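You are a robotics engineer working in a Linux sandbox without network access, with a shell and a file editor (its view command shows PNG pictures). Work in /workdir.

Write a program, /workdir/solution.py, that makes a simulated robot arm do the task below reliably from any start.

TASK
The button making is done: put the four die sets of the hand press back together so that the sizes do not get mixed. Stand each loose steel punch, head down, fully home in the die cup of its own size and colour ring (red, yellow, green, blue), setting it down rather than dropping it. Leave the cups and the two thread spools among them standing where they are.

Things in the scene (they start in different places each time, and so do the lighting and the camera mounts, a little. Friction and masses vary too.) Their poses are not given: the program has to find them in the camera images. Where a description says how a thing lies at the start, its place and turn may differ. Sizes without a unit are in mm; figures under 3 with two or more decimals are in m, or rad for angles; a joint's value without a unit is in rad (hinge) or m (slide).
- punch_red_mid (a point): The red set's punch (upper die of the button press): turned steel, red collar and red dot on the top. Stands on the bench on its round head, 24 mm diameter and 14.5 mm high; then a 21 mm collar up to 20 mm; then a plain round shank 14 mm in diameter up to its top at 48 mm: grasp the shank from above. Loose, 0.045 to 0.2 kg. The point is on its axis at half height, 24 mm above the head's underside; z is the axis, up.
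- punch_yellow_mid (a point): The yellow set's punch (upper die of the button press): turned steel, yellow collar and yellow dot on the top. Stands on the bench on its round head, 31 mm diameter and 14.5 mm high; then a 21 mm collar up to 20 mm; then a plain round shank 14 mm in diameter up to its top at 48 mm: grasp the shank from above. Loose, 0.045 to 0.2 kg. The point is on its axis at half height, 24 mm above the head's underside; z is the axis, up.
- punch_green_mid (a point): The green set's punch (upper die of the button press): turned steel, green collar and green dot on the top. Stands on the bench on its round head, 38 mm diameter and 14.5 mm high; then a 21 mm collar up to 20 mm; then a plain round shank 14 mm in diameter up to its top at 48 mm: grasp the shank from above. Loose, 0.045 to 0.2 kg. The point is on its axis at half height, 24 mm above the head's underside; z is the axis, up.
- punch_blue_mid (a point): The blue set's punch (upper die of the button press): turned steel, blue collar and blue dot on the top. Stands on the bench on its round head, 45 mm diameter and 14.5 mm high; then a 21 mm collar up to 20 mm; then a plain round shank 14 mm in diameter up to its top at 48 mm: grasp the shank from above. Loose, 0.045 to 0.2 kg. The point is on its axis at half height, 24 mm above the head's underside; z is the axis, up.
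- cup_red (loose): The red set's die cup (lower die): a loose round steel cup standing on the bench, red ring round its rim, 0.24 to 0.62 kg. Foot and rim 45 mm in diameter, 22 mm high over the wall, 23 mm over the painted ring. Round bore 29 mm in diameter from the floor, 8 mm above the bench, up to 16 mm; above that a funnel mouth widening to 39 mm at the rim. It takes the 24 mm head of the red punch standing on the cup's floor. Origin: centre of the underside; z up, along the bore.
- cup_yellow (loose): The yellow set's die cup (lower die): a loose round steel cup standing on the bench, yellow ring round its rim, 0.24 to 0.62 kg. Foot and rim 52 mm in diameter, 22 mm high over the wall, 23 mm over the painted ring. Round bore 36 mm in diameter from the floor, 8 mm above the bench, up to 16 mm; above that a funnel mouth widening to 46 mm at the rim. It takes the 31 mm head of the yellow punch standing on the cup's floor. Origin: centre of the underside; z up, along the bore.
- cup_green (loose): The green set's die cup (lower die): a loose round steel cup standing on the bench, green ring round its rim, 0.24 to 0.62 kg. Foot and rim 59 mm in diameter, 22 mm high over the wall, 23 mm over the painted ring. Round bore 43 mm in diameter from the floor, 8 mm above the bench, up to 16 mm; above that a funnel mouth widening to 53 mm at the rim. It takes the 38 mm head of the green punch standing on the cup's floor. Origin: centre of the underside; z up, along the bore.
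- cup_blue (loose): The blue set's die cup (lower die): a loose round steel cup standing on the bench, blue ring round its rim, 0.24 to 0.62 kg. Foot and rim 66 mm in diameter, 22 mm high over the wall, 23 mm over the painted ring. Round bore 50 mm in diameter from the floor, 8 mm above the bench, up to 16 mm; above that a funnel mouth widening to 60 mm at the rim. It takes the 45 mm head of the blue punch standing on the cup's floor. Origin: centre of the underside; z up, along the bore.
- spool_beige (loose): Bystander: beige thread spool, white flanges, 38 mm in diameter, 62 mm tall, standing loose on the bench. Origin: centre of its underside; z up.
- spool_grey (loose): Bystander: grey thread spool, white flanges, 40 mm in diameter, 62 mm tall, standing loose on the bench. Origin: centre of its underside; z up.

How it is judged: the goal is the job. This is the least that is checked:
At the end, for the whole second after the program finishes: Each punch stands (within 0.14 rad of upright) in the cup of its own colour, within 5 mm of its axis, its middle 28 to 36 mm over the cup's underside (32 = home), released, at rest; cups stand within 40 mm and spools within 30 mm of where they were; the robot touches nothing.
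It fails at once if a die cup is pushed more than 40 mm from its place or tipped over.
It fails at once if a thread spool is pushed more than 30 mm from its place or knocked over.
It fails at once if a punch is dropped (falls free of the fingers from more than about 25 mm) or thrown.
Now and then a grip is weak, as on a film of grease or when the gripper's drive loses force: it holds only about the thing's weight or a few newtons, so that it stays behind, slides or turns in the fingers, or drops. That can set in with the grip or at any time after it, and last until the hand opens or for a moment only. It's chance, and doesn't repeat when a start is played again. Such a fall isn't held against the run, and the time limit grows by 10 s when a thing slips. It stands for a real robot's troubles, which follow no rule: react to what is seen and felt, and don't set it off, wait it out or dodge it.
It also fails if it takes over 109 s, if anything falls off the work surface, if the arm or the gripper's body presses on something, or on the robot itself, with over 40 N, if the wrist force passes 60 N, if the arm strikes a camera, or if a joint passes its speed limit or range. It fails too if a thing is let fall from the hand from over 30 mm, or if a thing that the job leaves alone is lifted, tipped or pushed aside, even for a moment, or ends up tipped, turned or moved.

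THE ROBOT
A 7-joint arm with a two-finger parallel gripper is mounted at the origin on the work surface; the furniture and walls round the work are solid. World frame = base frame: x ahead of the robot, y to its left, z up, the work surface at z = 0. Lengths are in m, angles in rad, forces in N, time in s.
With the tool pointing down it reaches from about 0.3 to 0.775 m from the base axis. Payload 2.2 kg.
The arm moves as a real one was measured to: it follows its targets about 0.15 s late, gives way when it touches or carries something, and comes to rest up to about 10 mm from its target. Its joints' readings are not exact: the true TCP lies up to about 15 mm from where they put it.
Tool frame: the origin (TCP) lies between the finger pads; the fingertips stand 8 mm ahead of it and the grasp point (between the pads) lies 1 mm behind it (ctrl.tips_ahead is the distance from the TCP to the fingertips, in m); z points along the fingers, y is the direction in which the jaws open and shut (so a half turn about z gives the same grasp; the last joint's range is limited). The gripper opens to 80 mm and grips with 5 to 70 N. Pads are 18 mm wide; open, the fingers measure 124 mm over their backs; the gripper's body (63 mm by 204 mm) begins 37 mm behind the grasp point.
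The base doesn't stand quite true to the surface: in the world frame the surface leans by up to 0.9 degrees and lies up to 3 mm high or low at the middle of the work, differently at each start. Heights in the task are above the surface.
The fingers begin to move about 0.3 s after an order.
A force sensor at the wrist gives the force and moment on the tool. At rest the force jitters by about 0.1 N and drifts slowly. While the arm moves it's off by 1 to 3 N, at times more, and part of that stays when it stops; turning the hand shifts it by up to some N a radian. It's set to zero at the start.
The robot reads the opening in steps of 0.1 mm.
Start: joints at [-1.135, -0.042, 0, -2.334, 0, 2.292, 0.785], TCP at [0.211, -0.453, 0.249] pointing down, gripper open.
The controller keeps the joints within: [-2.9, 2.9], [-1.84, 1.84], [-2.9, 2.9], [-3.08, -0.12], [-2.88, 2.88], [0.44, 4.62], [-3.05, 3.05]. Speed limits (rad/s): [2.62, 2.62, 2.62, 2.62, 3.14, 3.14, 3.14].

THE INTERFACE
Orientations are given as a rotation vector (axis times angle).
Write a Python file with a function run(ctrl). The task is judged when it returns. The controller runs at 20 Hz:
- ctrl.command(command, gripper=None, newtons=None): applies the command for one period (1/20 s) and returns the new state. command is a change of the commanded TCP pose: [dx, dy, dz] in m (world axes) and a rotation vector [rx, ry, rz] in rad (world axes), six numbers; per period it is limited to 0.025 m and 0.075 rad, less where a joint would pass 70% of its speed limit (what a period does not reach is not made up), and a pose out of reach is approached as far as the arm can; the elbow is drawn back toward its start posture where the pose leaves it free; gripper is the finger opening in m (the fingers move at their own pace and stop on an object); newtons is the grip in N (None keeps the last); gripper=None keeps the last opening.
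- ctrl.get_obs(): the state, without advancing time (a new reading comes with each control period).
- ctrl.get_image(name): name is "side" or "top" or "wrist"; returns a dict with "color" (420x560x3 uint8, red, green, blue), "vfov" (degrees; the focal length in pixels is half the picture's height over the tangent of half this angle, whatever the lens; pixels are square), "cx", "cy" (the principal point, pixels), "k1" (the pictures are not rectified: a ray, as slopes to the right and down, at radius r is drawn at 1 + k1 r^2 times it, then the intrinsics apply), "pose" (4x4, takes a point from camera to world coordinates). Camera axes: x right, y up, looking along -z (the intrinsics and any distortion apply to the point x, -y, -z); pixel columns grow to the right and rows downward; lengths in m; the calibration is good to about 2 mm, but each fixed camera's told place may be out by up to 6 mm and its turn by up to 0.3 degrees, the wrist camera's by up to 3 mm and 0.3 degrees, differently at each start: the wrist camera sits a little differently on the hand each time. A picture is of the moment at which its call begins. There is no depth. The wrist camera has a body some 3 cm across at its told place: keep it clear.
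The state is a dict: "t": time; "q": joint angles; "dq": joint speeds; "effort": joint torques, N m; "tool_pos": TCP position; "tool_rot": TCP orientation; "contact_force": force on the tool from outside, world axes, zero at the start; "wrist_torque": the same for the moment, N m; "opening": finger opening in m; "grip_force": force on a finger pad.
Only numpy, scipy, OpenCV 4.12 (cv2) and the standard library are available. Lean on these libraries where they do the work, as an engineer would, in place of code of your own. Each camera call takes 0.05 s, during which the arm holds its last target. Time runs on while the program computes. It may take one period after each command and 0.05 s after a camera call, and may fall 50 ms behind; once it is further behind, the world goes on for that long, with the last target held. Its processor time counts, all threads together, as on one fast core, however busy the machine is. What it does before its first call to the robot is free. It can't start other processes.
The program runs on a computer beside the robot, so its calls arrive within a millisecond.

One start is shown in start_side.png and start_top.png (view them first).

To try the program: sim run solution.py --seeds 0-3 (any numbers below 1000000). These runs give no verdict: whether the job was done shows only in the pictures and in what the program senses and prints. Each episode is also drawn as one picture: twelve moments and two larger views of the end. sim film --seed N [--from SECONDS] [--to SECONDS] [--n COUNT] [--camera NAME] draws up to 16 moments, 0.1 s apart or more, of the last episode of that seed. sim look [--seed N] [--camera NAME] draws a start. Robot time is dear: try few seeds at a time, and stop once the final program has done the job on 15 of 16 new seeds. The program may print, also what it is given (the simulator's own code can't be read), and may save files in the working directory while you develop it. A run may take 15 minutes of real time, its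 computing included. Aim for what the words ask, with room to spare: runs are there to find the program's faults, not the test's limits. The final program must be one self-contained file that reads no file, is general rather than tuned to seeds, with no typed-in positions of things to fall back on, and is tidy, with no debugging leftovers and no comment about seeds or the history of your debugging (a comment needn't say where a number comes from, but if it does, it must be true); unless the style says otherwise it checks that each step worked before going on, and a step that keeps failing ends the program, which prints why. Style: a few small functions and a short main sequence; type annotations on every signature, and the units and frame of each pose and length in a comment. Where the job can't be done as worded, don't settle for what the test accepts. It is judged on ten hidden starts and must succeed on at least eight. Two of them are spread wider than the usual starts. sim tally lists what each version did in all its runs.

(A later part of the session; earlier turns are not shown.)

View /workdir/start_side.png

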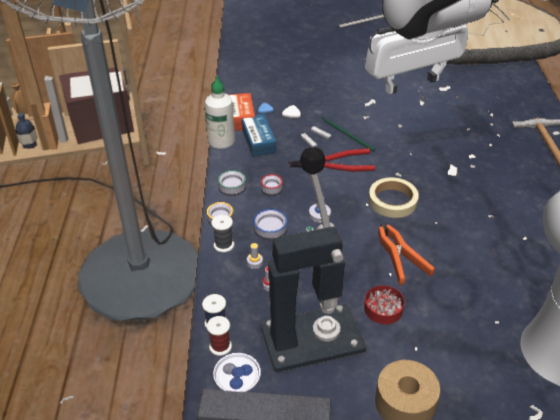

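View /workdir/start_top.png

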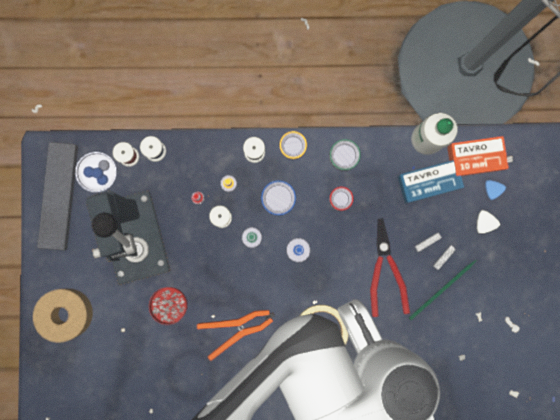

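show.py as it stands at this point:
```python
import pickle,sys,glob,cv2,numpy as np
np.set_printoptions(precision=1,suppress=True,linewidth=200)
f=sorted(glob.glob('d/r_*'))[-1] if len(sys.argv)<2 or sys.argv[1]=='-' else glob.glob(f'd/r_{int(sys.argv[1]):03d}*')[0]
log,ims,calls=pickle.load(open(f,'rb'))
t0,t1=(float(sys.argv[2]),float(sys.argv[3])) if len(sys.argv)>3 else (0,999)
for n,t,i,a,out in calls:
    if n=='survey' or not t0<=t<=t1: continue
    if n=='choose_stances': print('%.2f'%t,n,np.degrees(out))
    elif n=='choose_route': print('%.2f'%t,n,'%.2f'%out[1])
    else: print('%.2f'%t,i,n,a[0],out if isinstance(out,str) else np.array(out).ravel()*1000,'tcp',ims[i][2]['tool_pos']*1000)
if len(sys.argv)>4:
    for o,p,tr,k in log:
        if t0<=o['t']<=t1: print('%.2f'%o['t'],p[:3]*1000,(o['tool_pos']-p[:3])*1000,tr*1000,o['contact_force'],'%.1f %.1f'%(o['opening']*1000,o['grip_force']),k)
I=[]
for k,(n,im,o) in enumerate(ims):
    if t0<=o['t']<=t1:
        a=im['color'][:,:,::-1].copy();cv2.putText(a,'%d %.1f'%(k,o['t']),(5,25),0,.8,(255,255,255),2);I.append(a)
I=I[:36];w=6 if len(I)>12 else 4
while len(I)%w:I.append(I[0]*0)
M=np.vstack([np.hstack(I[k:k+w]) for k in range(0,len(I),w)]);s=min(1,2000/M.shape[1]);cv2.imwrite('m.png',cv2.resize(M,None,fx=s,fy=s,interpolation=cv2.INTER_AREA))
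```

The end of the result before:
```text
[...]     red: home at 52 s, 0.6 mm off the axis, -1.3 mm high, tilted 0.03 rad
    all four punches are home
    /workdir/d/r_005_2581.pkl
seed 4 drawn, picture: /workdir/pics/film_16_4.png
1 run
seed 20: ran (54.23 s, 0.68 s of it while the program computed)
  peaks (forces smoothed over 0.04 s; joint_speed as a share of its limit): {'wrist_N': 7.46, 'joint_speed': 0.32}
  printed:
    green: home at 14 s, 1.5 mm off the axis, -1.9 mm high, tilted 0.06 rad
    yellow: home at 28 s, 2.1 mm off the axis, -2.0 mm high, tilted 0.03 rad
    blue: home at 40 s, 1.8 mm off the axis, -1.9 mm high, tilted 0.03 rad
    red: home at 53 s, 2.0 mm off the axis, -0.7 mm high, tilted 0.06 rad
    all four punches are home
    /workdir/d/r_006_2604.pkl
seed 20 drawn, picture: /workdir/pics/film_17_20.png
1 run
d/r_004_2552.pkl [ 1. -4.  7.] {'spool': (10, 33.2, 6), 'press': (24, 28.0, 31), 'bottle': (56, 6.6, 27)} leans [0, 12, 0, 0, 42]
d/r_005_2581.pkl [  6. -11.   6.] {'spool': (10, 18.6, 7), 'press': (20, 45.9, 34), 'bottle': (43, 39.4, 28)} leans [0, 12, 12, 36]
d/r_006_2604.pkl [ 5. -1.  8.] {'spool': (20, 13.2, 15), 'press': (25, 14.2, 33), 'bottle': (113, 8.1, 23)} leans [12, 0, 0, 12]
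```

```bash
cd /workdir; python3 show.py 4 33.8 36.8 1;  python3 show.py 5 8.5 13 1 | cut -c1-150; python3 show.py 4 31 39 >/dev/null
```

View /workdir/pics/film_16_4.png

```text
34.71 18 measure_punch blue [ 574.3 -311.6    9.4   -8.4   10.2  999.9] tcp [ 571.6 -311.8   46.1]
34.71 18 in_hand blue [ 1.5  2.3 36.7] tcp [ 571.6 -311.8   46.1]
34.71 choose_route 0.11
34.77 choose_route 0.01
33.81 [ 571.5 -311.5   44.7] [ 0.4 -0.3 -1.4] [-2.4  1.4  5.5  4.8 16.8 11.8] [-0.2 -0.1  0.1] 34.0 0.0 {}
33.86 [ 571.5 -311.5   44.7] [ 0.4 -0.4 -0.6] [-2.1  1.3  5.4  5.4 17.5 11.7] [-0.1 -0.7  0.2] 34.0 0.0 {}
33.91 [ 571.5 -311.5   44.7] [ 0.4 -0.4  0.1] [-1.8  1.1  5.1  6.  18.1 11.6] [-0.1 -0.7  0.5] 34.0 0.0 {}
33.96 [ 571.5 -311.5   44.7] [ 0.4 -0.4  0.7] [-1.4  0.9  4.8  6.6 18.8 11.6] [ 0.1 -0.5  0.5] 34.0 0.0 {}
34.01 [ 571.5 -311.5   44.7] [ 0.4 -0.4  1. ] [-0.8  0.5  3.8  7.2 19.5 11.5] [-0.  -0.4  0.5] 34.0 0.0 {}
34.06 [ 571.5 -311.5   44.7] [ 0.3 -0.4  1.1] [-0.8  0.5  3.8  7.2 19.5 11.5] [-0.3 -0.4  0.2] 34.0 0.0 {'gripper': 0.0, 'newtons': 40.0}
34.11 [ 571.5 -311.5   44.7] [ 0.3 -0.3  1.2] [-0.8  0.5  3.8  7.2 19.5 11.5] [-0.2 -0.2  0. ] 34.0 0.0 {'gripper': 0.0, 'newtons': 40.0}
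34.16 [ 571.5 -311.5   44.7] [ 0.2 -0.3  1.2] [-0.8  0.5  3.8  7.2 19.5 11.5] [-0.  -0.3 -0.1] 34.0 0.0 {'gripper': 0.0, 'newtons': 40.0}
34.21 [ 571.5 -311.5   44.7] [ 0.2 -0.3  1.3] [-0.8  0.5  3.8  7.2 19.5 11.5] [ 0.   0.  -0.2] 34.0 0.0 {'gripper': 0.0, 'newtons': 40.0}
34.26 [ 571.5 -311.5   44.7] [ 0.2 -0.3  1.3] [-0.8  0.5  3.8  7.2 19.5 11.5] [-0.1 -0.1 -0.1] 34.0 0.0 {'gripper': 0.0, 'newtons': 40.0}
34.31 [ 571.5 -311.5   44.7] [ 0.2 -0.3  1.3] [-0.8  0.5  3.8  7.2 19.5 11.5] [-0.2 -0.1  0. ] 34.0 0.0 {'gripper': 0.0, 'newtons': 40.0}
34.36 [ 571.5 -311.5   44.7] [ 0.2 -0.3  1.3] [-0.8  0.5  3.8  7.2 19.5 11.5] [-0.2 -0.2 -0. ] 31.8 0.0 {'gripper': 0.0, 'newtons': 40.0}
34.41 [ 571.5 -311.5   44.7] [ 0.1 -0.2  1.3] [-0.8  0.5  3.8  7.2 19.5 11.5] [-0.1 -0.3  0. ] 27.8 0.0 {'gripper': 0.0, 'newtons': 40.0}
34.46 [ 571.5 -311.5   44.7] [ 0.1 -0.3  1.3] [-0.8  0.5  3.8  7.2 19.5 11.5] [-0.2 -0.1 -0.1] 23.2 0.0 {'gripper': 0.0, 'newtons': 40.0}
34.51 [ 571.5 -311.5   44.7] [ 0.1 -0.3  1.3] [-0.8  0.5  3.8  7.2 19.5 11.5] [-0.2 -0.2  0.1] 18.3 0.1 {'gripper': 0.0, 'newtons': 40.0}
34.56 [ 571.5 -311.5   44.7] [ 0.  -0.2  1.2] [-0.8  0.5  3.8  7.2 19.5 11.5] [-0.3 -0.2  2.5] 13.5 23.2 {'gripper': 0.0, 'newtons': 40.0}
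34.61 [ 571.5 -311.5   44.7] [ 0.2 -0.3  1.4] [-0.8  0.5  3.8  7.2 19.5 11.5] [ 0.1 -0.3 -0.9] 13.1 39.9 {'gripper': 0.0, 'newtons': 40.0}
34.66 [ 571.5 -311.5   44.7] [ 0.1 -0.3  1.4] [-0.8  0.5  3.8  7.2 19.5 11.5] [ 0.  -0.2 -0.8] 13.1 39.9 {'gripper': 0.0, 'newtons': 40.0}
34.83 [ 571.5 -311.5   45.4] [ 0.2 -0.3  0.8] [-2.1  1.3  4.6  4.9 14.3 11.4] [-0.4 -0.1 -0.1] 13.7 6.3 {}
34.88 [ 571.5 -311.5   47.3] [ 0.2 -0.3 -1.1] [-3.3  1.9  4.9  5.1 13.8 11.2] [-0.3 -0.1  0. ] 13.7 6.2 {}
34.92 [ 571.5 -311.5   50.1] [ 0.2 -0.3 -4. ] [-3.3  2.   4.8  5.7 13.4 10.8] [-0.5 -0.1 -0.2] 13.7 6.2 {}
34.98 [ 571.5 -311.5   53.8] [ 0.3 -0.3 -7.4] [-3.3  2.   4.8  6.4 13.  10.3] [-0.3  0.1 -0.6] 13.7 6.2 {}
35.02 [ 571.5 -311.5   57.9] [  0.5  -0.5 -11. ] [-3.3  2.   4.8  8.2 12.   8.7] [-0.4  0.1 -1.2] 13.7 6.2 {}
35.08 [ 571.5 -311.5   62.4] [  1.   -0.8 -14. ] [-3.4  2.   4.9  8.4 12.1  8.4] [-0.4 -0.4 -1. ] 13.7 6.2 {}
35.12 [ 571.5 -311.5   67. ] [  1.6  -1.1 -15.9] [-3.5  2.   5.1  8.8 12.4  8.1] [-0.6 -0.6 -0.8] 13.7 6.2 {}
35.17 [ 571.5 -311.5   71.5] [  2.2  -1.5 -16.5] [-3.7  2.1  5.2  9.1 12.6  7.9] [-0.2 -0.8 -0.3] 13.6 6.2 {}
35.23 [ 571.5 -311.5   75.7] [  2.8  -1.8 -15.7] [-3.8  2.1  5.2  9.4 12.7  7.7] [-0.1 -0.2 -0.9] 13.5 6.2 {}
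35.27 [ 571.5 -311.5   79.3] [  3.4  -2.2 -13.8] [-4.   2.2  5.   9.6 12.6  7.5] [-0.1  0.3  0.3] 12.8 6.1 {}
35.33 [ 571.5 -311.5   82.2] [  3.9  -2.5 -10.9] [-4.1  2.3  4.7  9.9 12.3  7.3] [-0.2  1.   1.1] 4.8 0.0 {}
35.38 [ 571.5 -311.5   82.2] [ 4.1 -2.6 -5.4] [-4.1  2.3  4.7  9.9 12.3  7.3] [-0.3  0.9 -0. ] 1.6 0.0 {'gripper': 0.034, 'newtons': 40.0}
35.42 [ 571.5 -311.5   82.2] [ 3.9 -2.5 -0.9] [-4.1  2.3  4.7  9.9 12.3  7.3] [0.3 1.1 0.4] 0.6 0.0 {'gripper': 0.034, 'newtons': 40.0}
35.48 [ 571.5 -311.5   82.2] [ 3.3 -2.2  2.1] [-4.1  2.3  4.7  9.9 12.3  7.3] [ 0.1 -0.4  1.2] 0.4 0.0 {'gripper': 0.034, 'newtons': 40.0}
35.52 [ 571.5 -311.5   82.2] [ 2.6 -1.8  3.5] [-4.1  2.3  4.7  9.9 12.3  7.3] [-0.3 -0.1  0.9] 0.4 0.0 {'gripper': 0.034, 'newtons': 40.0}
35.58 [ 571.5 -311.5   82.2] [ 1.8 -1.4  3.4] [-4.1  2.3  4.7  9.9 12.3  7.3] [-0.4  0.4  1. ] 0.4 0.0 {'gripper': 0.034, 'newtons': 40.0}
35.62 [ 571.5 -311.5   82.2] [ 1.  -1.   2.6] [-4.1  2.3  4.7  9.9 12.3  7.3] [0.3 0.3 0.2] 0.4 0.0 {'gripper': 0.034, 'newtons': 40.0}
35.67 [ 571.5 -311.5   82.2] [ 0.2 -0.5  1.8] [-4.1  2.3  4.7  9.9 12.3  7.3] [-0.2  0.3 -0.2] 2.6 0.0 {'gripper': 0.034, 'newtons': 40.0}
35.73 [ 571.5 -311.5   82.2] [-0.3 -0.3  1.4] [-4.1  2.3  4.7  9.9 12.3  7.3] [-0.3 -0.1  0.2] 6.6 0.0 {'gripper': 0.034, 'newtons': 40.0}
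35.77 [ 571.5 -311.5   82.2] [-0.4 -0.2  1.2] [-4.1  2.3  4.7  9.9 12.3  7.3] [-0.3 -0.1 -0.2] 11.3 0.0 {'gripper': 0.034, 'newtons': 40.0}
35.83 [ 571.5 -311.5   82.2] [-0.4 -0.2  1.2] [-4.1  2.3  4.7  9.9 12.3  7.3] [-0.1 -0.1  0.1] 16.2 0.0 {'gripper': 0.034, 'newtons': 40.0}
35.88 [ 571.5 -311.5   82.2] [-0.4 -0.2  1.2] [-4.1  2.3  4.7  9.9 12.3  7.3] [-0.3 -0.1 -0.1] 21.1 0.0 {'gripper': 0.034, 'newtons': 40.0}
35.92 [ 571.5 -311.5   82.2] [-0.4 -0.2  1.2] [-4.1  2.3  4.7  9.9 12.3  7.3] [-0.2 -0.1  0.2] 26.2 0.0 {'gripper': 0.034, 'newtons': 40.0}
35.98 [ 571.5 -311.5   82.2] [-0.4 -0.2  1.2] [-4.1  2.3  4.7  9.9 12.3  7.3] [-0.2 -0.1  0.2] 30.8 0.0 {'gripper': 0.034, 'newtons': 40.0}
36.02 [ 571.5 -311.5   82.2] [-0.4 -0.2  1.2] [-4.1  2.3  4.7  9.9 12.3  7.3] [-0.2 -0.2  0.1] 32.9 0.0 {'gripper': 0.034, 'newtons': 40.0}
36.08 [ 571.5 -311.5   82.8] [-0.4 -0.2  0.6] [-2.9  1.6  3.5  4.6  0.3  7.3] [-0.1 -0.1  0.1] 33.6 0.0 {}
36.12 [ 571.5 -311.5   84.4] [-0.4 -0.2 -1. ] [-3.4  1.9  4.   9.5  9.4  7.3] [-0.4 -0.1  0. ] 33.9 0.0 {}
36.17 [ 571.5 -311.5   86.9] [-0.4 -0.2 -3.5] [-3.4  1.9  4.   9.5  9.3  7.4] [-0.2 -0.2  0.1] 34.0 0.0 {}
36.23 [ 571.5 -311.5   89.9] [-0.4 -0.2 -6.4] [-3.4  1.9  3.9  9.4  9.1  7.5] [-0.4 -0.  -0.2] 34.0 0.0 {}
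36.27 [ 571.5 -311.5   93.2] [-0.2 -0.3 -9.3] [-3.4  1.9  4.   9.5  9.2  7.3] [-0.6  0.5 -0.4] 34.0 0.0 {}
36.33 [ 571.5 -311.5   96.7] [  0.2  -0.5 -11.4] [-3.4  1.9  4.2  9.6  9.4  7.1] [-0.9  0.  -1.1] 34.0 0.0 {}
36.38 [ 571.5 -311.5  100.1] [  0.9  -0.9 -12.4] [-3.6  2.   4.4  9.9  9.7  7. ] [-0.6 -0.5 -0.6] 34.0 0.0 {}
36.42 [ 571.5 -311.5  103.1] [  1.6  -1.3 -12.2] [-3.7  2.1  4.5 10.3 10.3  6.8] [-0.1 -0.3 -1.3] 34.0 0.0 {}
36.48 [ 571.5 -311.5  105.5] [  2.   -1.5 -10.8] [-3.9  2.1  4.5 10.7 10.7  6.7] [ 0.7  0.8 -0.5] 34.0 0.0 {}
36.52 [ 571.5 -311.5  107.1] [ 2.2 -1.7 -8.3] [-4.   2.2  4.4 11.  10.9  6.6] [0.3 0.2 0.5] 34.0 0.0 {}
36.58 [ 571.5 -311.5  107.7] [ 2.3 -1.8 -4.8] [-4.1  2.3  4.2 11.3 11.   6.7] [-0.4 -1.   0.2] 34.0 0.0 {}
36.62 [ 571.5 -311.5  107.7] [ 2.2 -1.8 -1.4] [-4.3  2.4  4.  11.5 11.   6.8] [-0.5 -0.3  0.2] 34.0 0.0 {}
36.67 [ 571.5 -311.5  107.7] [ 2.1 -1.7  1. ] [-4.3  2.5  3.8 11.8 10.8  6.8] [-0.5 -0.1  0.9] 34.0 0.0 {}
36.73 [ 571.5 -311.5  107.7] [ 1.8 -1.6  2.1] [-4.3  2.5  3.4 10.7  8.3  6.9] [-0.4  0.1  0.5] 34.0 0.0 {}
36.77 [ 571.5 -311.5  107.7] [ 1.4 -1.4  2. ] [-3.8  2.2  2.6  6.  -0.8  7. ] [-0.1 -0.4  1. ] 34.0 0.0 {}
8.70 5 measure_punch green [ 375.9 -381.9   44.9   -3.9   17.7  999.8] tcp [ 376.3 -380.9   81.8]
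8.70 5 in_hand green [ 0.7  0.8 36.9] tcp [ 376.3 -380.9   81.8]
8.70 5 measure_cup green [ 378.5 -382.     6.7] tcp [ 376.3 -380.9   81.8]
10.30 6 measure_punch green [ 379.5 -383.    36.6   -2.    16.8  999.9] tcp [ 379.9 -382.    73.4]
10.30 6 in_hand green [ 0.7  0.8 36.8] tcp [ 379.9 -382.    73.4]
10.30 6 measure_cup green [ 378.6 -381.9    6.8] tcp [ 379.9 -382.    73.4]
8.50 [ 377.2 -380.7   82.4] [-1.2 -0.  -1.8] [-1.8  2.5  5.5 21.2 -1.6  4.7] [-0.5 -0.  -1.1] 13.1 40.0 {}
8.55 [ 377.2 -380.7   82.4] [-1.  -0.2 -1.1] [-1.3  2.1  5.3 22.3 -0.6  4.7] [-0.2 -0.  -1.1] 13.1 40.0 {}
8.60 [ 377.2 -380.7   82.4] [-0.9 -0.3 -0.7] [-1.   1.7  5.1 23.3  0.5  4.8] [-0.  -0.4 -1.3] 13.1 40.0 {}
8.65 [ 377.2 -380.7   82.4] [-1.  -0.2 -0.6] [-0.5  1.4  4.9 24.   1.6  5. ] [ 0.3 -0.1 -1.1] 13.1 40.0 {}
8.75 [ 377.3 -380.7   81.8] [-1.1 -0.1  0. ] [ 1.9 -0.7  0.1 21.  -0.3  5.5] [ 0.1  0.1 -1.4] 13.1 40.0 {}
8.80 [ 377.5 -380.8   80.4] [-1.3 -0.2  1.6] [  3.6  -1.9  -3.4  -1.2 -19.2   4.7] [ 0.4  0.  -1.1] 13.1 40.0 {}
8.85 [ 377.9 -380.8   78.5] [-1.5 -0.2  3.6] [  4.   -1.5  -3.4  -3.3 -17.2   2.9] [-0.1 -0.1 -0.8] 13.1 40.0 {}
8.90 [ 378.2 -380.9   76.4] [-1.9  0.1  5.1] [  4.3  -1.2  -3.4  -5.4 -15.1   0.9] [ 0.3  0.3 -0.7] 13.1 40.0 {}
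8.95 [ 378.5 -380.9   74.5] [-2.2  0.7  5.8] [  4.4  -1.2  -3.4  -7.1 -13.8  -1.5] [ 0.6  0.3 -0.5] 13.1 40.0 {}
9.00 [ 378.8 -381.    73.1] [-2.4  1.3  5.3] [  4.6  -1.3  -3.4  -8.9 -12.6  -3.5] [ 0.3 -0.3 -1.1] 13.1 40.0 {}
9.05 [ 378.9 -381.    72.6] [-2.2  2.   3.5] [  4.6  -1.5  -3.4 -10.4 -11.6  -4.8] [-0.7  0.1 -0.3] 13.1 40.0 {}
9.10 [ 378.9 -381.    72.6] [-1.9  2.7  1.1] [  4.6  -1.8  -3.4 -11.5 -11.   -5.8] [ 0.4 -0.3 -0.4] 13.1 40.0 {}
9.15 [ 378.9 -381.    72.6] [-1.4  3.1 -0.9] [  4.5  -2.1  -3.3 -12.4 -10.5  -7.7] [ 0.3  0.1 -0.6] 13.1 40.0 {}
9.20 [ 378.9 -381.    72.6] [-0.9  3.2 -2.4] [ 4.1 -2.5 -2.8 -9.6 -6.8 -9.6] [-0.3  0.6 -0.9] 13.1 40.0 {}
9.25 [ 378.9 -381.    72.6] [-0.4  3.  -3.1] [  3.2  -2.4  -1.2  -0.6   2.4 -10.9] [ 0.4 -0.  -1.4] 13.1 40.0 {}
9.30 [ 378.9 -381.    72.6] [ 0.   2.5 -3. ] [  1.6  -1.7   2.2  11.3  14.5 -12.2] [ 0.2  0.1 -1.4] 13.1 40.0 {}
9.35 [ 378.9 -381.    72.6] [ 0.7  1.6 -2.4] [  0.3  -0.8   5.3  11.7  13.9 -13.5] [-0.1  0.2 -0.4] 13.1 40.0 {}
9.40 [ 378.9 -381.    72.6] [ 1.3  0.6 -1.5] [ -0.2  -0.6   5.8  12.7  12.7 -14.7] [-0.1  0.3 -1. ] 13.1 40.0 {}
9.45 [ 378.9 -381.    72.6] [ 1.8 -0.3 -0.7] [ -0.8  -0.1   5.8  13.3  10.8 -16. ] [ 0.3  0.  -0.7] 13.1 40.0 {}
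9.50 [ 378.9 -381.    72.6] [ 1.9 -1.  -0.2] [ -2.    1.1   5.8  11.    5.8 -17.4] [ 0.3 -0.5 -0.7] 13.1 40.0 {}
9.55 [ 378.9 -381.    72.6] [ 1.8 -1.4 -0. ] [ -2.4   1.4   5.1   1.   -4.9 -17.5] [ 0.2 -0.1 -0.4] 13.1 40.0 {}
9.60 [ 378.9 -381.    72.6] [ 1.6 -1.5 -0.1] [ -2.    1.1   4.2 -10.6 -16.9 -17.6] [ 0.  -0.2 -0.6] 13.1 40.0 {}
9.65 [ 378.9 -381.    72.6] [ 1.2 -1.2 -0.4] [ -1.9   1.    3.8 -15.9 -22.5 -17.6] [ 0.3 -0.6 -0.5] 13.1 40.0 {}
9.70 [ 378.9 -381.    72.6] [ 0.6 -0.6 -1. ] [ -1.9   0.9   3.9 -15.9 -22.8 -17.7] [-0.  -0.1 -0.6] 13.1 40.0 {}
9.75 [ 378.9 -381.    72.6] [ 0.2 -0.1 -1.6] [ -1.8   0.8   4.  -16.  -23.2 -17.8] [ 0.1 -0.1 -0.6] 13.1 40.0 {}
9.80 [ 378.9 -381.    72.6] [-0.2  0.3 -2.2] [ -1.9   0.8   4.5 -12.1 -19.6 -17.9] [ 0.1 -0.4 -0.8] 13.1 40.0 {}
9.85 [ 378.9 -381.    72.6] [-0.4  0.5 -2.5] [ -2.2   1.2   6.    5.8  -2.  -18. ] [-0.  -0.4 -1.1] 13.1 40.0 {}
9.90 [ 378.9 -381.    72.6] [-0.5  0.6 -2.5] [ -1.9   0.8   6.5  14.4   6.3 -18.1] [-0.3 -0.5 -1.2] 13.1 40.0 {}
9.95 [ 378.9 -381.    72.6] [-0.3  0.4 -2.1] [ -1.2   0.2   6.5  15.9   7.4 -18.2] [-0.  -0.6 -1.2] 13.1 40.0 {}
10.00 [ 378.9 -381.    72.6] [-0.1  0.2 -1.4] [ -0.7  -0.4   6.3  17.6   8.7 -18.3] [-0.1 -0.3 -0.8] 13.1 40.0 {}
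10.05 [ 378.9 -381.    72.6] [ 0.1 -0.1 -0.6] [ -0.6  -0.5   6.2  18.    8.8 -18.4] [-0.9 -0.1 -1.1] 13.1 40.0 {}
10.10 [ 378.9 -381.    72.6] [ 0.5 -0.5  0.1] [ -0.7  -0.4   6.1  18.1   8.5 -18.5] [-0.3  0.2 -1.1] 13.1 40.0 {}
10.15 [ 378.9 -381.    72.6] [ 0.9 -0.8  0.6] [ -1.2   0.    6.   16.7   6.8 -18.6] [-0.2 -0.1 -0.9] 13.1 40.0 {}
10.20 [ 378.9 -381.    72.6] [ 1.1 -1.   0.8] [ -1.8   0.7   5.3   4.5  -5.7 -18.6] [ 0.2  0.2 -0.7] 13.1 40.0 {}
10.25 [ 378.9 -381.    72.6] [ 1.1 -1.   0.8] [ -2.    0.9   4.2 -13.3 -23.7 -18.7] [ 0.   0.2 -1.2] 13.1 40.0 {}
10.35 [ 378.9 -381.    72.6] [ 0.5 -0.5  0.2] [ -2.    1.    4.1 -13.9 -24.4 -18.7] [ 0.2 -0.  -1.4] 13.1 40.0 {}
10.40 [ 378.9 -380.9   72.6] [-0.1  0.  -0.5] [ -1.9   0.9   4.2 -14.  -24.3 -18.6] [-0.2  0.5 -1.3] 13.1 40.0 {}
10.45 [ 379.  -380.9   72.6] [-0.6  0.5 -1.2] [ -1.8   0.9   4.7 -10.2 -20.4 -18.6] [-0.2  0.1 -1.3] 13.1 40.0 {}
10.50 [ 379.  -380.9   71.5] [-0.9  0.8 -0.5] [  1.5  -2.5  -1.8  -7.8 -18.  -18.6] [-0.5 -0.2 -1.4] 13.1 40.0 {}
10.55 [ 379.  -380.9   70.4] [-1.   0.9  0.5] [  2.5  -3.5  -1.9  -5.8 -15.9 -18.7] [-0.1 -0.1 -0.9] 13.1 40.0 {}
10.60 [ 379.  -380.9   69.3] [-1.   0.9  1.6] [  2.6  -3.6  -1.8  -5.8 -15.8 -18.7] [-0.1 -0.  -1.1] 13.1 40.0 {}
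10.65 [ 379.  -380.9   68.2] [-1.   1.   2.6] [  2.6  -3.6  -1.8  -5.8 -15.7 -18.7] [-0.2 -0.3 -0.8] 13.1 40.0 {}
10.70 [ 379.  -380.9   67.1] [-1.2  1.1  3.3] [  2.7  -3.6  -1.9  -5.9 -15.6 -18.7] [ 0.1 -0.2 -0.8] 13.1 40.0 {}
10.75 [ 379.  -380.9   66. ] [-1.4  1.3  3.7] [  2.8  -3.7  -2.1  -6.1 -15.6 -18.7] [ 0.1 -0.5 -1.2] 13.1 40.0 {}
10.80 [ 379.  -380.9   64.9] [-1.6  1.5  3.9] [  2.9  -3.8  -2.2  -6.4 -15.7 -18.8] [ 0.2 -0.5 -1. ] 13.1 40.0 {}
10.85 [ 379.  -380.9   63.8] [-1.7  1.6  3.9] [  3.   -3.9  -2.2  -6.7 -15.8 -18.8] [-0.   0.3 -1. ] 13.1 40.0 {}
10.90 [ 379.  -380.9   62.7] [-1.7  1.6  3.7] [  3.   -3.9  -2.3  -7.1 -15.9 -18.8] [-0.5  0.1 -0.9] 13.1 40.0 {}
10.95 [ 379.  -380.9   61.6] [-1.6  1.6  3.4] [  3.1  -4.   -2.3  -7.3 -15.9 -18.8] [ 0.4  0.1 -0.7] 13.1 40.0 {}
11.00 [ 379.  -380.9   60.5] [-1.6  1.5  3.2] [  3.2  -4.   -2.2  -7.6 -15.9 -18.8] [ 0.4  0.5 -0.9] 13.1 40.0 {}
11.05 [ 379.  -380.9   59.4] [-1.5  1.4  3. ] [  3.2  -4.1  -2.2  -7.9 -15.8 -18.8] [-0.2  0.6 -0.6] 13.1 40.0 {}
11.10 [ 379.  -380.9   58.3] [-1.3  1.3  2.8] [  3.2  -4.1  -2.1  -8.1 -15.8 -18.8] [-0.1  0.3 -1.1] 13.1 40.0 {}
11.15 [ 379.  -380.9   57.2] [-1.3  1.2  2.8] [  3.3  -4.1  -2.1  -8.3 -15.7 -18.7] [ 0.2 -0.2 -0.8] 13.1 40.0 {}
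11.20 [ 379.  -380.9   56.1] [-1.2  1.1  2.8] [  3.3  -4.1  -2.   -8.5 -15.7 -18.7] [-0.  -0.1 -1.1] 13.1 40.0 {}
11.25 [ 379.  -380.9   55. ] [-1.1  1.   2.9] [  3.3  -4.2  -2.   -8.6 -15.7 -18.7] [-0.1 -0.  -1.1] 13.1 40.0 {}
11.30 [ 379.  -380.9   53.9] [-1.1  1.   3. ] [  3.3  -4.2  -2.   -8.8 -15.7 -18.5] [-0.2 -0.  -1. ] 13.1 40.0 {}
11.35 [ 379.  -380.9   52.8] [-1.   1.   3.1] [  3.4  -4.2  -2.   -8.9 -15.7 -18.2] [-0.4 -0.1 -1.3] 13.1 40.0 {}
11.40 [ 379.  -380.9   51.7] [-1.   1.   3.2] [  3.4  -4.3  -2.1  -9.  -15.7 -17.8] [-0.1  0.5 -1. ] 13.1 40.0 {}
11.45 [ 379.  -380.9   50.6] [-1.   0.9  3.3] [  3.4  -4.3  -2.1  -9.1 -15.7 -17.3] [ 0.3  0.6 -1.1] 13.1 40.0 {}
11.50 [ 379.  -380.9   49.5] [-1.   1.   3.3] [  3.5  -4.3  -2.1  -9.2 -15.8 -16.8] [ 0.7  0.1 -1.3] 13.1 40.0 {}
11.55 [ 379.  -380.9   48.4] [-1.   0.9  3.3] [  3.5  -4.4  -2.1  -9.3 -15.8 -16.3] [-0.   0.3 -1.1] 13.1 40.0 {}
11.60 [ 379.  -380.9   47.3] [-0.5  0.4  4.3] [  3.5  -4.4  -2.1  -9.4 -15.8 -15.9] [ 0.  -0.1  0.7] 13.1 40.0 {}
11.65 [ 379.  -380.9   46.2] [-0.3  0.2  5.3] [  3.4  -4.3  -2.3  -9.2 -15.5 -15.4] [-0.2  0.4  3.1] 13.1 40.0 {}
11.70 [ 379.  -380.9   51.5] [-0.2  0.1 -0. ] [  3.4  -4.3  -2.3  -9.2 -15.5 -15.4] [-0.5  0.8  3.8] 13.1 40.0 {'gripper': 0.034, 'newtons': 40.0}
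11.75 [ 379.  -380.9   51.5] [-0.1  0.1 -0. ] [  3.4  -4.3  -2.3  -9.2 -15.5 -15.4] [-0.4  0.7  3.3] 13.1 40.0 {'gripper': 0.034, 'newtons': 40.0}
11.80 [ 379.  -380.9   51.5] [ 0.  -0.1  0.1] [  3.4  -4.3  -2.3  -9.2 -15.5 -15.4] [ 0.2 -0.  -0.1] 13.1 40.0 {'gripper': 0.034, 'newtons': 40.0}
11.85 [ 379.  -380.9   51.5] [ 0.1 -0.1  0.2] [  3.4  -4.3  -2.3  -9.2 -15.5 -15.4] [ 0.1  0.  -0.1] 13.1 40.0 {'gripper': 0.034, 'newtons': 40.0}
11.90 [ 379.  -380.9   51.5] [ 0.1 -0.1  0.2] [  3.4  -4.3  -2.3  -9.2 -15.5 -15.4] [ 0.1  0.  -0.3] 13.1 40.0 {'gripper': 0.034, 'newtons': 40.0}
11.95 [ 379.  -380.9   51.5] [ 0.1 -0.1  0.2] [  3.4  -4.3  -2.3  -9.2 -15.5 -15.4] [ 0.1  0.1 -0.2] 13.1 40.0 {'gripper': 0.034, 'newtons': 40.0}
12.00 [ 379.  -380.9   51.5] [ 0.1 -0.1  0.1] [  3.4  -4.3  -2.3  -9.2 -15.5 -15.4] [ 0.3 -0.1  0.1] 15.2 0.0 {'gripper': 0.034, 'newtons': 40.0}
12.05 [ 379.  -380.9   51.5] [ 0.1 -0.1  0.2] [  3.4  -4.3  -2.3  -9.2 -15.5 -15.4] [ 0.1 -0.1  0.1] 19.3 0.0 {'gripper': 0.034, 'newtons': 40.0}
12.10 [ 379.  -380.9   51.5] [ 0.1 -0.1  0.2] [  3.4  -4.3  -2.3  -9.2 -15.5 -15.4] [ 0.1 -0.  -0. ] 23.9 0.0 {'gripper': 0.034, 'newtons': 40.0}
12.15 [ 379.  -380.9   51.5] [ 0.1 -0.2  0.2] [  3.4  -4.3  -2.3  -9.2 -15.5 -15.4] [ 0.2 -0.1 -0.1] 28.7 0.0 {'gripper': 0.034, 'newtons': 40.0}
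12.20 [ 379.  -380.9   51.5] [ 0.1 -0.2  0.2] [  3.4  -4.3  -2.3  -9.2 -15.5 -15.4] [0.2 0.  0.1] 32.1 0.0 {'gripper': 0.034, 'newtons': 40.0}
12.25 [ 379.  -380.9   52.2] [ 0.1 -0.1 -0.5] [  0.7  -1.6   4.7  13.7   7.3 -14.8] [ 0.3  0.2 -0.2] 33.4 0.0 {}
12.30 [ 379.  -380.9   54.1] [ 0.1 -0.2 -2.3] [ -0.6  -0.3   6.4  14.    7.3 -14.1] [-0.3  0.1 -0.4] 33.8 0.0 {}
12.35 [ 379.  -380.9   57. ] [ 0.6 -0.6 -4.8] [ -1.5   0.6   6.7  12.4   5.3 -13.4] [0.5 0.2 0.4] 33.9 0.0 {}
12.40 [ 379.  -380.9   60.6] [ 1.1 -1.2 -7.7] [ -1.6   0.7   6.6  12.8   5.3 -12.6] [ 0.4 -0.6 -0.2] 34.0 0.0 {}
12.45 [ 379.  -380.9   64.8] [  1.5  -1.6 -10.4] [ -1.9   1.    6.3  13.1   5.5 -11.9] [ 0.  -0.2 -0.5] 34.0 0.0 {}
12.50 [ 379.  -380.9   69.3] [  1.8  -1.9 -12.7] [ -2.1   1.2   6.2  13.4   5.7 -11.2] [-0.5 -0.6 -0.4] 34.0 0.0 {}
12.55 [ 379.  -380.9   74. ] [  2.1  -2.2 -14.3] [ -2.3   1.4   6.1  13.7   5.8 -10.5] [ 0.4 -0.3 -1. ] 34.0 0.0 {}
12.60 [ 379.  -380.9   78.5] [  2.5  -2.6 -14.8] [-2.5  1.5  6.1 13.9  5.7 -9.8] [-0.2  0.7 -0.6] 34.0 0.0 {}
12.65 [ 379.  -380.9   82.7] [  2.9  -3.1 -14.3] [-2.7  1.7  5.9 14.1  5.6 -9.1] [ 0.8  0.4 -0.1] 34.0 0.0 {}
12.70 [ 379.  -380.9   86.3] [  3.3  -3.4 -12.9] [-2.9  1.9  5.7 14.2  5.5 -8.6] [ 0.2  0.5 -0.2] 34.0 0.0 {}
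12.75 [ 379.  -380.9   89.2] [  3.5  -3.7 -10.6] [-3.   2.1  5.5 14.3  5.3 -8. ] [-1.1  0.2  0.7] 34.0 0.0 {}
12.80 [ 379.  -380.9   91.1] [ 3.6 -3.7 -7.6] [-3.2  2.2  5.3 14.3  5.1 -7.6] [ 0.5 -0.4 -0.1] 34.0 0.0 {}
12.85 [ 379.  -380.9   91.8] [ 3.3 -3.5 -4.2] [-3.4  2.4  5.1 14.7  4.6 -6.5] [0.  0.  0.4] 34.0 0.0 {}
12.90 [ 379.  -380.9   91.8] [ 2.8 -3.  -1. ] [ -2.9   2.    3.8   0.9 -10.   -5.4] [ 0.2 -0.4  1. ] 34.0 0.0 {}
12.95 [ 379.  -380.9   91.8] [ 2.3 -2.5  1.1] [ -2.5   1.5   2.6 -12.2 -23.9  -4.3] [ 0.  -0.5  0.8] 34.0 0.0 {}
13.00 [ 379.  -380.9   91.8] [ 1.4 -1.6  1.8] [ -2.4   1.5   2.5 -11.8 -24.2  -3.1] [ 0.6 -0.1  1.1] 34.0 0.0 {}
```

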